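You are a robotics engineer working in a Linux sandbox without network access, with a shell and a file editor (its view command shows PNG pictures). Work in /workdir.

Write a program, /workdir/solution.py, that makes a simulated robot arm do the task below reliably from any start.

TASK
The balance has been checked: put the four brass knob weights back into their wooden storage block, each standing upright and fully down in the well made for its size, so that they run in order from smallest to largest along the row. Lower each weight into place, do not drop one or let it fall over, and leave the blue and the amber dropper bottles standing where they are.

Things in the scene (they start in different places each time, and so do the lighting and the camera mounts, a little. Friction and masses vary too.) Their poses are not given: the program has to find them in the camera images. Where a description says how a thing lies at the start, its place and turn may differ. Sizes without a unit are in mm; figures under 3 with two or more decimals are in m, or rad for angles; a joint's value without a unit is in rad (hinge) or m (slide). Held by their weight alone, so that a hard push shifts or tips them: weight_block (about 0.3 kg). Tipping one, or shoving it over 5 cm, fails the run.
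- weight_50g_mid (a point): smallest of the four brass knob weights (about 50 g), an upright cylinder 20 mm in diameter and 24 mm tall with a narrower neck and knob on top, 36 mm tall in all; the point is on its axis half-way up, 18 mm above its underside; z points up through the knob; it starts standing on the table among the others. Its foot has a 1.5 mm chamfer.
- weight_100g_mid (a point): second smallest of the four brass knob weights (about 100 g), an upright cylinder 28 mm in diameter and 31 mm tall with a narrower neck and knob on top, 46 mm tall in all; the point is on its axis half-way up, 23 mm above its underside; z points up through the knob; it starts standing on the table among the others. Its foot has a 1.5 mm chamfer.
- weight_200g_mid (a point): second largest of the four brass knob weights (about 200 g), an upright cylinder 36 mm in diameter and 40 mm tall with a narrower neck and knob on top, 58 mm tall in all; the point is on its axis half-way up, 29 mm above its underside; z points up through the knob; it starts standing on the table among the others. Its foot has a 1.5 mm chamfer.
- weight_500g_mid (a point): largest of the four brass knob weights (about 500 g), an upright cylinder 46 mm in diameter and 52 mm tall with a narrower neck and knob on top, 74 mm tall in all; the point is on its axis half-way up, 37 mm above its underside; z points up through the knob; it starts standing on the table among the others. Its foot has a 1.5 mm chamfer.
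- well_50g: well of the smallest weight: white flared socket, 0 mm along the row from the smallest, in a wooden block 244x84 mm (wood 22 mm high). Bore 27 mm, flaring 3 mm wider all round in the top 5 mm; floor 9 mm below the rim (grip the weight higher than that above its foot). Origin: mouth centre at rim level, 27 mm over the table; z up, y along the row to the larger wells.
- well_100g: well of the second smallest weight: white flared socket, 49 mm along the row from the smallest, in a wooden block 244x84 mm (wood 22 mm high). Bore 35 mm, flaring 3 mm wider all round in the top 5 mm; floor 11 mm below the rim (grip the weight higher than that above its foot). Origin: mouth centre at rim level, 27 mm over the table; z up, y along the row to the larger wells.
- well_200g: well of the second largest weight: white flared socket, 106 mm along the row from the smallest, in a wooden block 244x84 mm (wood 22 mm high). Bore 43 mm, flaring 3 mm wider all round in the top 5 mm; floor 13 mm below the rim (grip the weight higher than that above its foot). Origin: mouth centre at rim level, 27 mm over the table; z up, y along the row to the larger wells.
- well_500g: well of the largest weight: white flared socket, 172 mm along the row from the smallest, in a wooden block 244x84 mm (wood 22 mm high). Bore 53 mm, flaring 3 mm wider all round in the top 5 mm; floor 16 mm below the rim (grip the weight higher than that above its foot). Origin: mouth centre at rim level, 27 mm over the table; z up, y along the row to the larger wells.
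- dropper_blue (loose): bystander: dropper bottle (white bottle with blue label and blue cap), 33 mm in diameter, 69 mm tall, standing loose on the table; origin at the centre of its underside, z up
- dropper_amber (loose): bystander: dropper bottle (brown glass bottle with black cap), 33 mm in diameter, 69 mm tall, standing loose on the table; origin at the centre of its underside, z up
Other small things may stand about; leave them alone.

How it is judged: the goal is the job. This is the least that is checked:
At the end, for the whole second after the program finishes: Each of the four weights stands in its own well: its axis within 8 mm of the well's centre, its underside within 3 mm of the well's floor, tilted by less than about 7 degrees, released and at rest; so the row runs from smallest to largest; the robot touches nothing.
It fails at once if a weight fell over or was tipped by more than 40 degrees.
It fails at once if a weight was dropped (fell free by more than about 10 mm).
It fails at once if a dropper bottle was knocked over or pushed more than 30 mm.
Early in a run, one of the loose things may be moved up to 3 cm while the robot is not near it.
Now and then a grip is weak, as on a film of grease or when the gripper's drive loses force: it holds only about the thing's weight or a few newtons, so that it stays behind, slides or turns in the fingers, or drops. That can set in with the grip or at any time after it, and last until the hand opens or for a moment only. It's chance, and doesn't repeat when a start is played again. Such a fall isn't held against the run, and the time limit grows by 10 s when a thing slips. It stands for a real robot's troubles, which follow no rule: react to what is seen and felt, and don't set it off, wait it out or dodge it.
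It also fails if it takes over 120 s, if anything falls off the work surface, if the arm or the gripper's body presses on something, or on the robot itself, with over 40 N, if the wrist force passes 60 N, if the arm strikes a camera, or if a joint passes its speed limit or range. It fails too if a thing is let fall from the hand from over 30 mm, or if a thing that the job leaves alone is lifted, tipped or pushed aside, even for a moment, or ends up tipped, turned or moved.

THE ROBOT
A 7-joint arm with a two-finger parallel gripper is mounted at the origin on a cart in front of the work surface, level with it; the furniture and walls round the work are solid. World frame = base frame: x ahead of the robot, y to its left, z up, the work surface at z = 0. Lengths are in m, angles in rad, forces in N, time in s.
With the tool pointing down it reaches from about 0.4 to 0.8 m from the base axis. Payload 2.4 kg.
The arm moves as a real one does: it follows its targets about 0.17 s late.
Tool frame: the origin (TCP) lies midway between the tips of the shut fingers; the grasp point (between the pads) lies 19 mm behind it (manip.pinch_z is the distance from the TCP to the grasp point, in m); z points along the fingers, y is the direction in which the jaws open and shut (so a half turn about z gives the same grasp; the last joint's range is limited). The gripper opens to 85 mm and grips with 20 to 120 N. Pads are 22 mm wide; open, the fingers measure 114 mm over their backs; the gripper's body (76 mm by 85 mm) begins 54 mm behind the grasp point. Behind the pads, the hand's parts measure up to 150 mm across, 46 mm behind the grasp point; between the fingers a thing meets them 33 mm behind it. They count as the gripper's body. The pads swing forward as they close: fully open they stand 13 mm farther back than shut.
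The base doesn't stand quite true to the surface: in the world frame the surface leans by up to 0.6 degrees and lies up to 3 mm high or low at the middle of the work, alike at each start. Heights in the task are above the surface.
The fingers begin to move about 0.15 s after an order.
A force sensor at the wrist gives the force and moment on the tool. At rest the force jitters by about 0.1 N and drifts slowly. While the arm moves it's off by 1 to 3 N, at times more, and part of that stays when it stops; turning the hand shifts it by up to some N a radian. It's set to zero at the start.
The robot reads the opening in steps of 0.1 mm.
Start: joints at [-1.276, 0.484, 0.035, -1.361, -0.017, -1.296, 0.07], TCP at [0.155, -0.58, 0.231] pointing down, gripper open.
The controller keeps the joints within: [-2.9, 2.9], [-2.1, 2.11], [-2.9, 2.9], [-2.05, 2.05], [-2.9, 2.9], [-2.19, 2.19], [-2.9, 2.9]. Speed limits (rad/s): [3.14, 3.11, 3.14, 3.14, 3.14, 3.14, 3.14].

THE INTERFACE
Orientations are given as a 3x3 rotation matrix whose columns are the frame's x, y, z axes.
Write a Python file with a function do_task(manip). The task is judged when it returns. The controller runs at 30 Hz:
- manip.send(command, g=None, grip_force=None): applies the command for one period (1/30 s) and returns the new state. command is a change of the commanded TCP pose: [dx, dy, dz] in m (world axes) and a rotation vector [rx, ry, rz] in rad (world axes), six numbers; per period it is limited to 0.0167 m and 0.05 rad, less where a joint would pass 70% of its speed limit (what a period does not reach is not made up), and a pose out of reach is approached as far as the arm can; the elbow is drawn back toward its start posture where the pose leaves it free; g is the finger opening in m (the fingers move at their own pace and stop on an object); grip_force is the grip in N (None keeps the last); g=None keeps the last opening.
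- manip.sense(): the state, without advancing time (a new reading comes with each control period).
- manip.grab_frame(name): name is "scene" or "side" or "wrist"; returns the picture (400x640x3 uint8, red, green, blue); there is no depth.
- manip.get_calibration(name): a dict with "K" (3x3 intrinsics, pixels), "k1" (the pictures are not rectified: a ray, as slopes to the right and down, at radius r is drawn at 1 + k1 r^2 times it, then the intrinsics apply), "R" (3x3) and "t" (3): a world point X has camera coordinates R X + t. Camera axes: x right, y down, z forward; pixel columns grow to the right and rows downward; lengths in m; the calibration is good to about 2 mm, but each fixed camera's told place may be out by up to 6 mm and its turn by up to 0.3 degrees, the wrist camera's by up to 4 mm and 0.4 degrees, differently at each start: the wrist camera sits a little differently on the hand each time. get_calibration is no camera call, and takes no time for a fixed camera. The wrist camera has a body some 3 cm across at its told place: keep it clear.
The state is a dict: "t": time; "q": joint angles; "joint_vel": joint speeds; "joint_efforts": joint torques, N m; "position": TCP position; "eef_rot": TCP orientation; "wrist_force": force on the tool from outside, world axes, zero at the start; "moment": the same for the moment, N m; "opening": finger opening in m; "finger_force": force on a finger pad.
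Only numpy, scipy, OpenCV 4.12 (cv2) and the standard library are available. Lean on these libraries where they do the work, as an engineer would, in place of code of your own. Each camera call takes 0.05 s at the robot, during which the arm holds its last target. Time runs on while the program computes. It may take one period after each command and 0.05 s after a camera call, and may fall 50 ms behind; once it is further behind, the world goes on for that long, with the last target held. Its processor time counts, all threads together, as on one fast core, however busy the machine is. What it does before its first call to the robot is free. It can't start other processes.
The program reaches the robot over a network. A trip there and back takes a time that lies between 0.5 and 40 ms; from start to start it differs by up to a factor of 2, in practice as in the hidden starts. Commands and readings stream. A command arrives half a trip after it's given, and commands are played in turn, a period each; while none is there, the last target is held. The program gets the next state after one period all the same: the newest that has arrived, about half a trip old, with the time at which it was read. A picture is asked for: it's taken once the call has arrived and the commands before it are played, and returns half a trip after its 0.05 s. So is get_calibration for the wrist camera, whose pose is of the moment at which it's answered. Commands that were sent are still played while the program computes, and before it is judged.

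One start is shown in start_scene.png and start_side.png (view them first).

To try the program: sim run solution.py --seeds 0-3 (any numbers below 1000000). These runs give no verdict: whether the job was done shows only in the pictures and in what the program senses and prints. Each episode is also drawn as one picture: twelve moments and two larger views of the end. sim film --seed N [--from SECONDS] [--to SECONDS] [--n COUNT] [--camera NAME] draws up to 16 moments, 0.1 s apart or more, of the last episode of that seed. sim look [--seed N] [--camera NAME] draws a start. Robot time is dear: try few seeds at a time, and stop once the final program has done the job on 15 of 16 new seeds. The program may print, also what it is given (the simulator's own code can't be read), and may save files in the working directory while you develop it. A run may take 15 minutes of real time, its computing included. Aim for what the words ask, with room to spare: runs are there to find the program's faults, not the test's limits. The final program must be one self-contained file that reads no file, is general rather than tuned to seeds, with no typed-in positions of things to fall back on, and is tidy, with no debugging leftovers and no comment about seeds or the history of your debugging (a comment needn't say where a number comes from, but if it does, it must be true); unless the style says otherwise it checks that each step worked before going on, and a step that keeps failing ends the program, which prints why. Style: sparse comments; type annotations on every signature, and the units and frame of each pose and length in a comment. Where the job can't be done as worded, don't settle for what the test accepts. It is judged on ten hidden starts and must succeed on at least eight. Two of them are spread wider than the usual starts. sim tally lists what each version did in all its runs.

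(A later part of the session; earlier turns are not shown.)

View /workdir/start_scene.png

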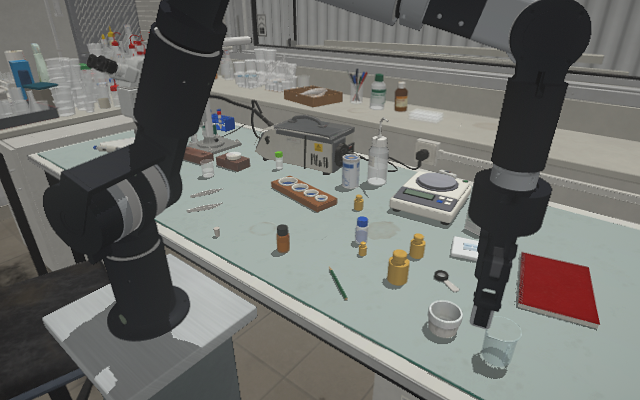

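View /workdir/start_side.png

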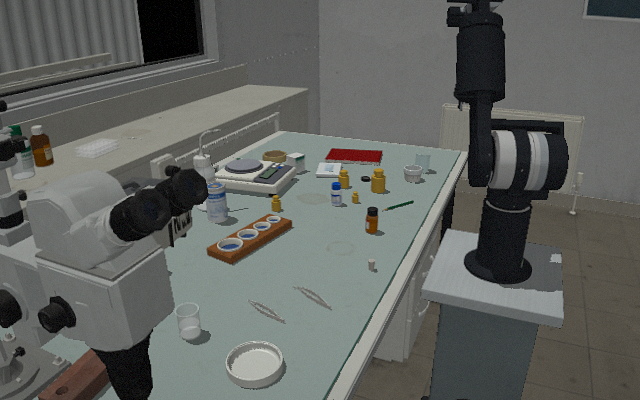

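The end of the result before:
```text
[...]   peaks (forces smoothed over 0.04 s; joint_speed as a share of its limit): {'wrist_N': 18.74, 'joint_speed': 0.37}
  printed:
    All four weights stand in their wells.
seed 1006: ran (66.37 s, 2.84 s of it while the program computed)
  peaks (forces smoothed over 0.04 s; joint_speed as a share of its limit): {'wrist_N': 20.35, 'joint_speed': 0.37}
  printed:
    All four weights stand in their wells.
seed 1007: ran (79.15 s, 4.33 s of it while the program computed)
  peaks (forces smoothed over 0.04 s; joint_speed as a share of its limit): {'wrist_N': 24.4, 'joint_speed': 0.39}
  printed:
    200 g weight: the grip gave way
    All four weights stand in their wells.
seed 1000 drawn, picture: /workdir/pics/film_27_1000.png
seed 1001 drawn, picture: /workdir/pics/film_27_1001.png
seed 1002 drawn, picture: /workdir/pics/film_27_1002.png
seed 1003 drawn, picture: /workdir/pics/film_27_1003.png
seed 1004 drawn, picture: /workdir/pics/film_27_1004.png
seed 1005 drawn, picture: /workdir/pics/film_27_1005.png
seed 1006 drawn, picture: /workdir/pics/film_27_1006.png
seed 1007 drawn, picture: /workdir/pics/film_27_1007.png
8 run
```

```bash
cd /workdir; cat > ends.py <<'E'
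import sys,cv2,numpy as np,subprocess,glob
R=[]
for s in sys.argv[2:]:
    f=cv2.imread(glob.glob(f'pics/film_*_{s}.png')[-1]); e=f[675:]
    a=cv2.imread(subprocess.check_output(['sim','look','--seed',s,'--camera','side'],text=True).split()[-1]); a=cv2.resize(a,(600,375),interpolation=3)
    c=lambda i:cv2.resize(i[130:280,170:420],(625,375),interpolation=2)
    r=np.hstack([e[:,:600],c(a),c(e[:,600:])]); cv2.putText(r,s,(610,30),0,1,(0,255,255),2); R.append(r)
cv2.imwrite(sys.argv[1],np.vstack(R))
E
python3 ends.py m.png 1000 1001 1002 1003; python3 ends.py m2.png 1004 1005 1006 1007
```

View /workdir/m.png

View /workdir/m2.png

```text
Traceback (most recent call last):
  File "/workdir/ends.py", line 7, in <module>
    r=np.hstack([e[:,:600],c(a),c(e[:,600:])]); cv2.putText(r,s,(610,30),0,1,(0,255,255),2); R.append(r)
ValueError: all the input array dimensions except for the concatenation axis must match exactly, but along dimension 0, the array at index 0 has size 450 and the array at index 1 has size 375
Traceback (most recent call last):
  File "/workdir/ends.py", line 7, in <module>
    r=np.hstack([e[:,:600],c(a),c(e[:,600:])]); cv2.putText(r,s,(610,30),0,1,(0,255,255),2); R.append(r)
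ValueError: all the input array dimensions except for the concatenation axis must match exactly, but along dimension 0, the array at index 0 has size 450 and the array at index 1 has size 375
```

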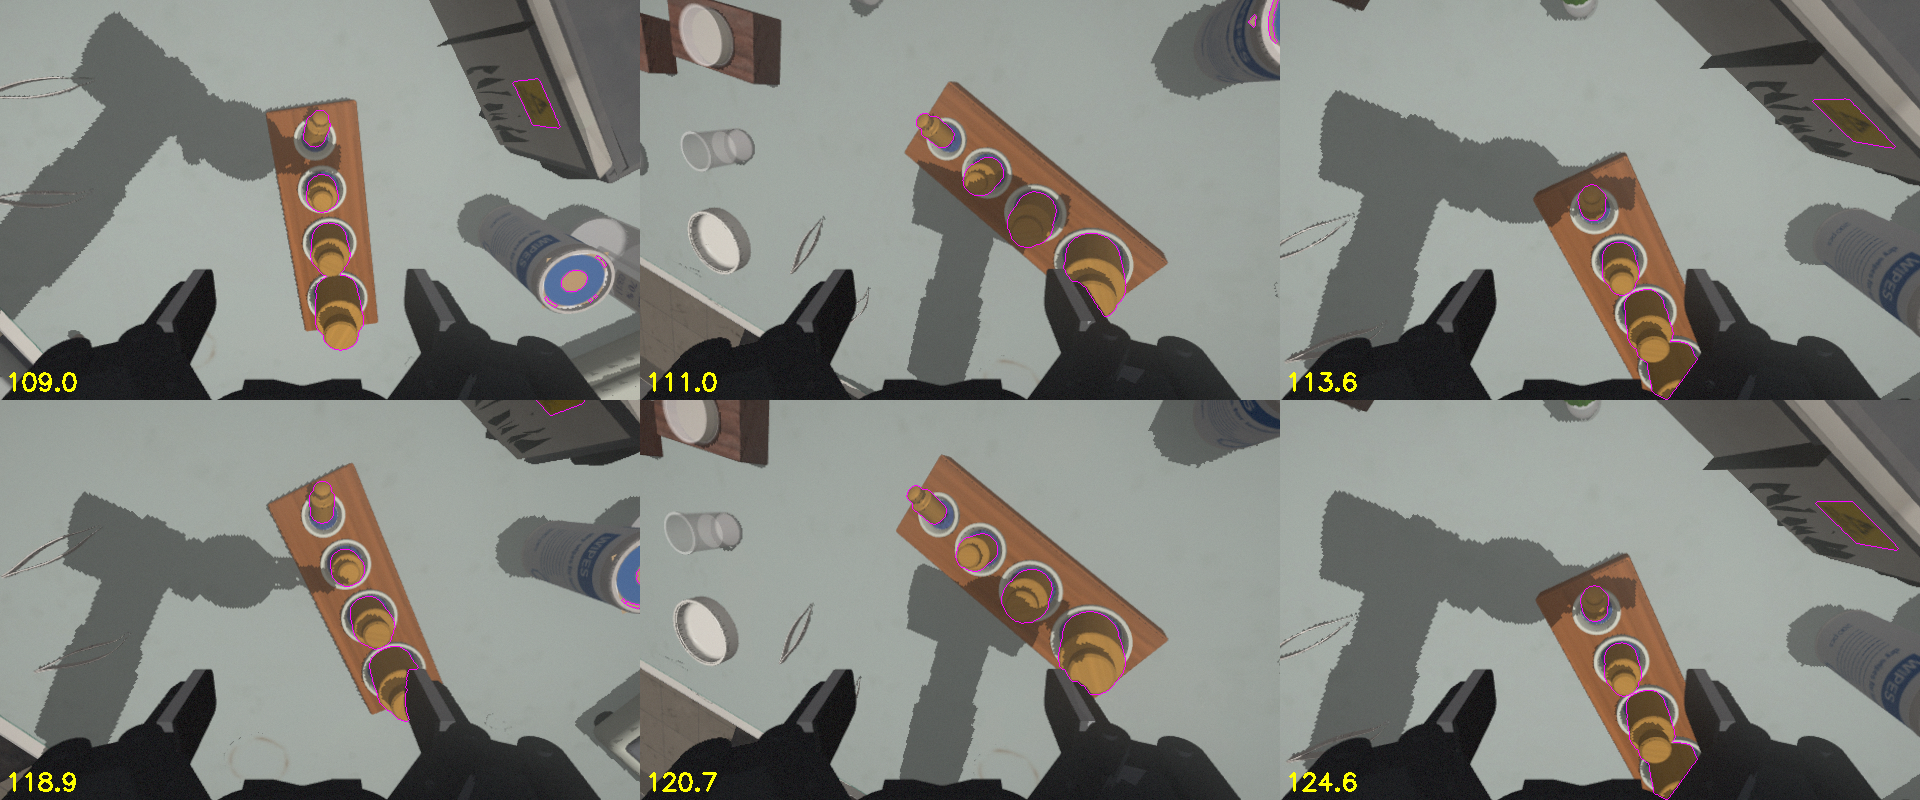

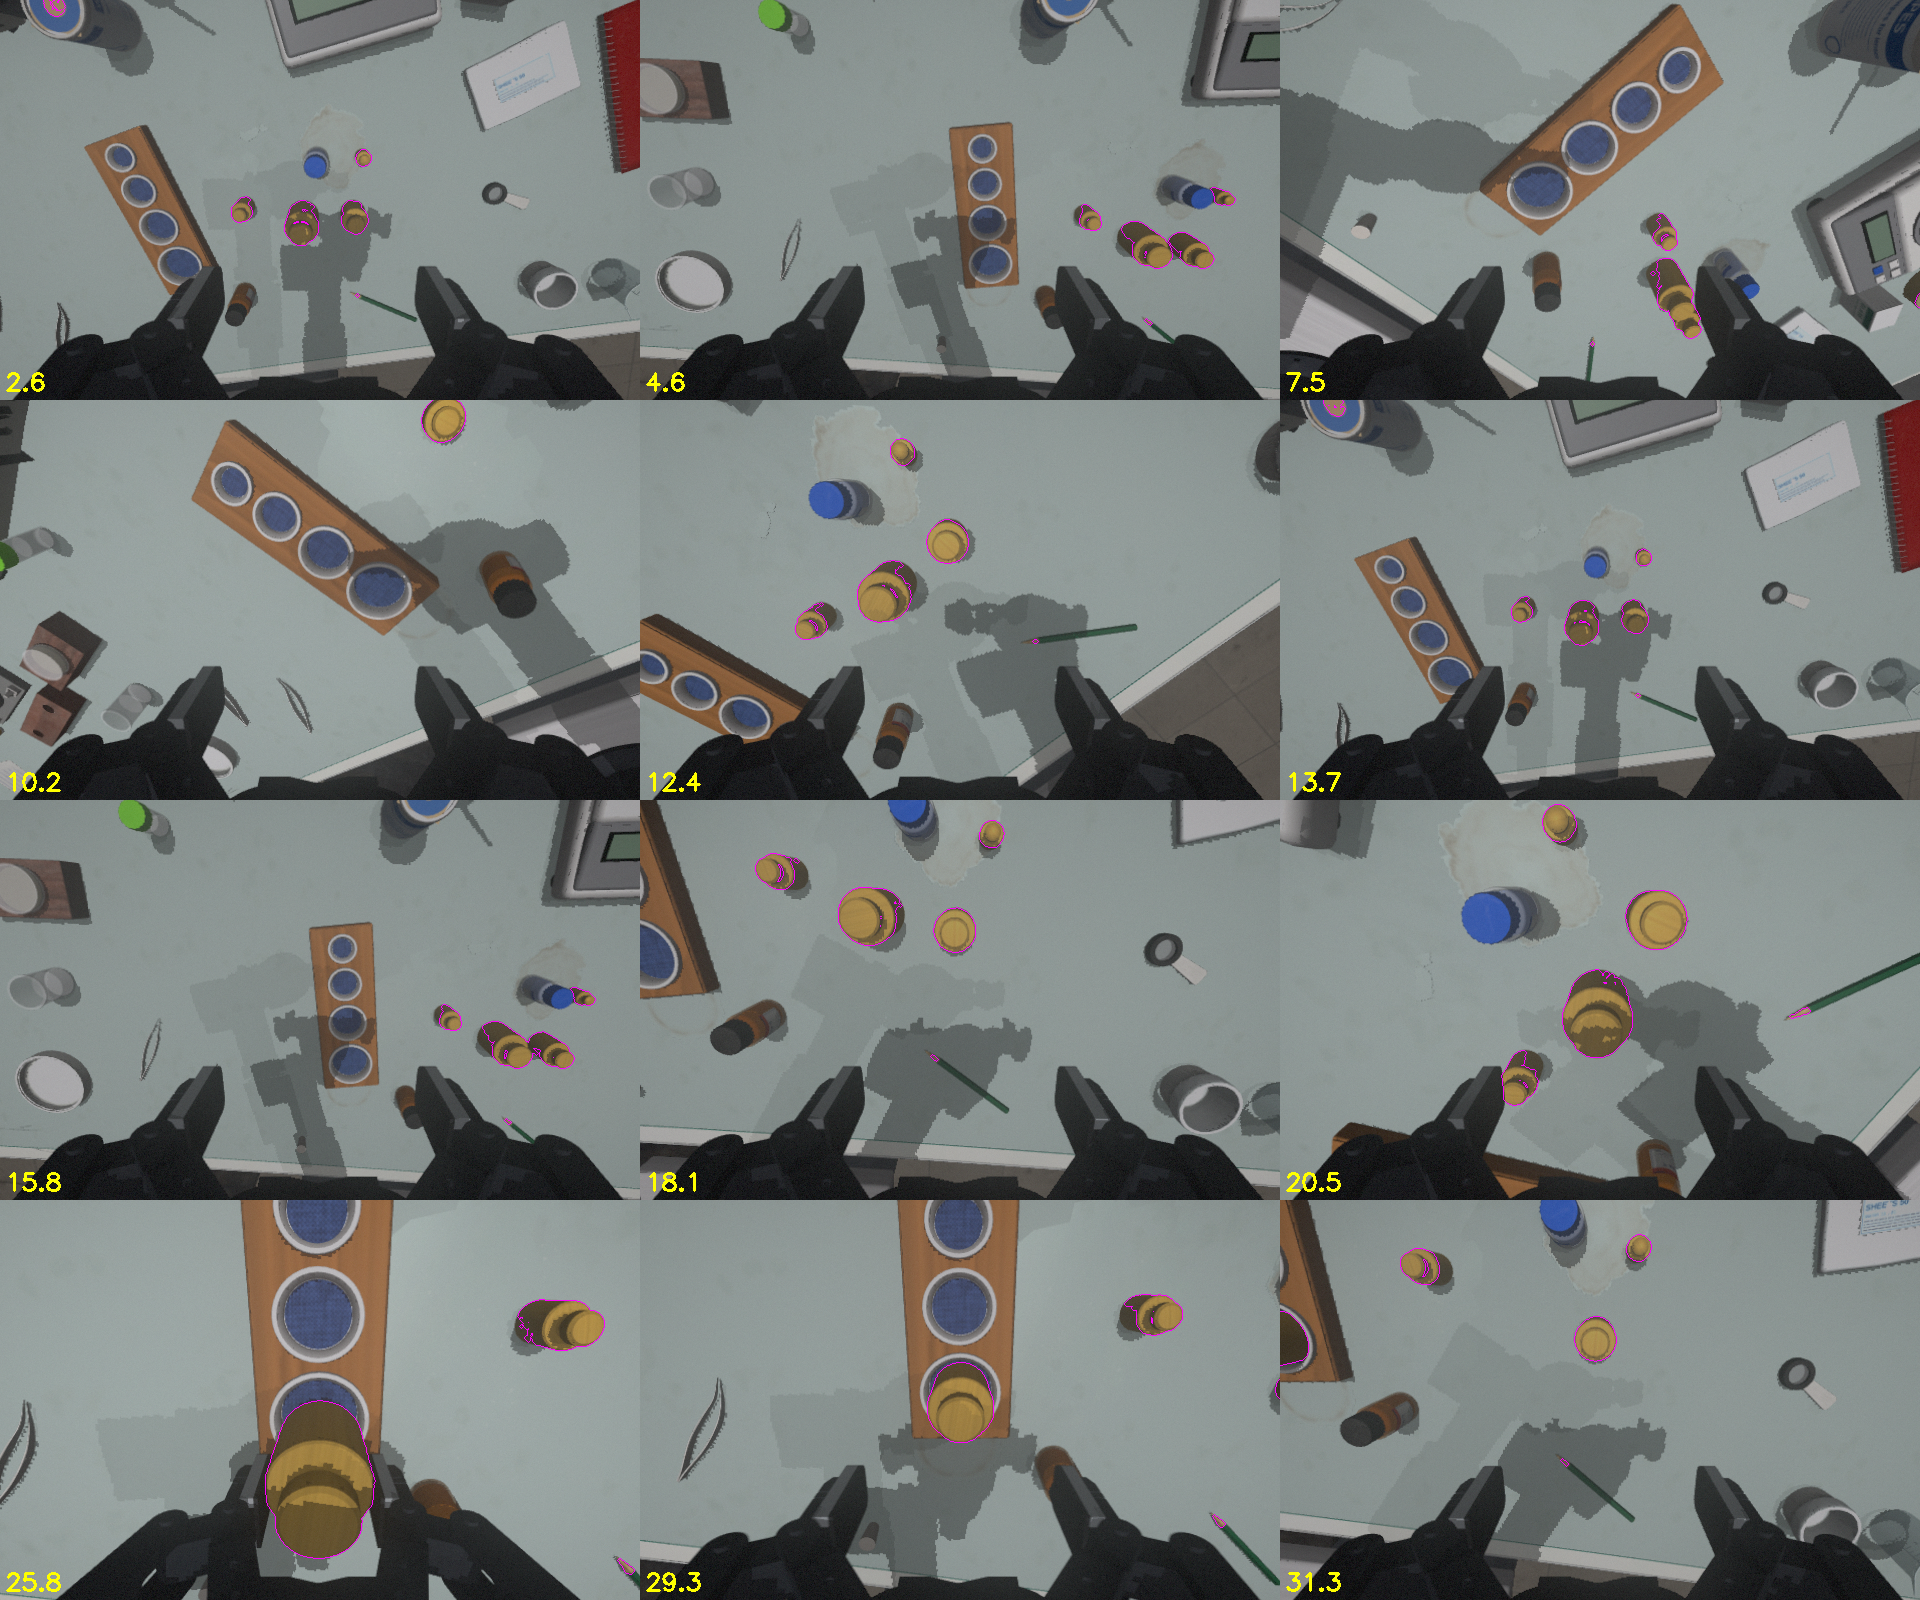

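```bash
cd /workdir; sed -i 's/cv2.resize(a,(600,375),interpolation=3)/cv2.resize(a,(720,450))[:,60:660]/; s/i\[130:280,170:420\],(625,375)/i[150:345,160:420],(600,450)/' ends.py; python3 ends.py e1.png 1000 1001 1002 1003; python3 ends.py e2.png 1004 1005 1006 1007
```

View /workdir/e1.png

View /workdir/e2.png

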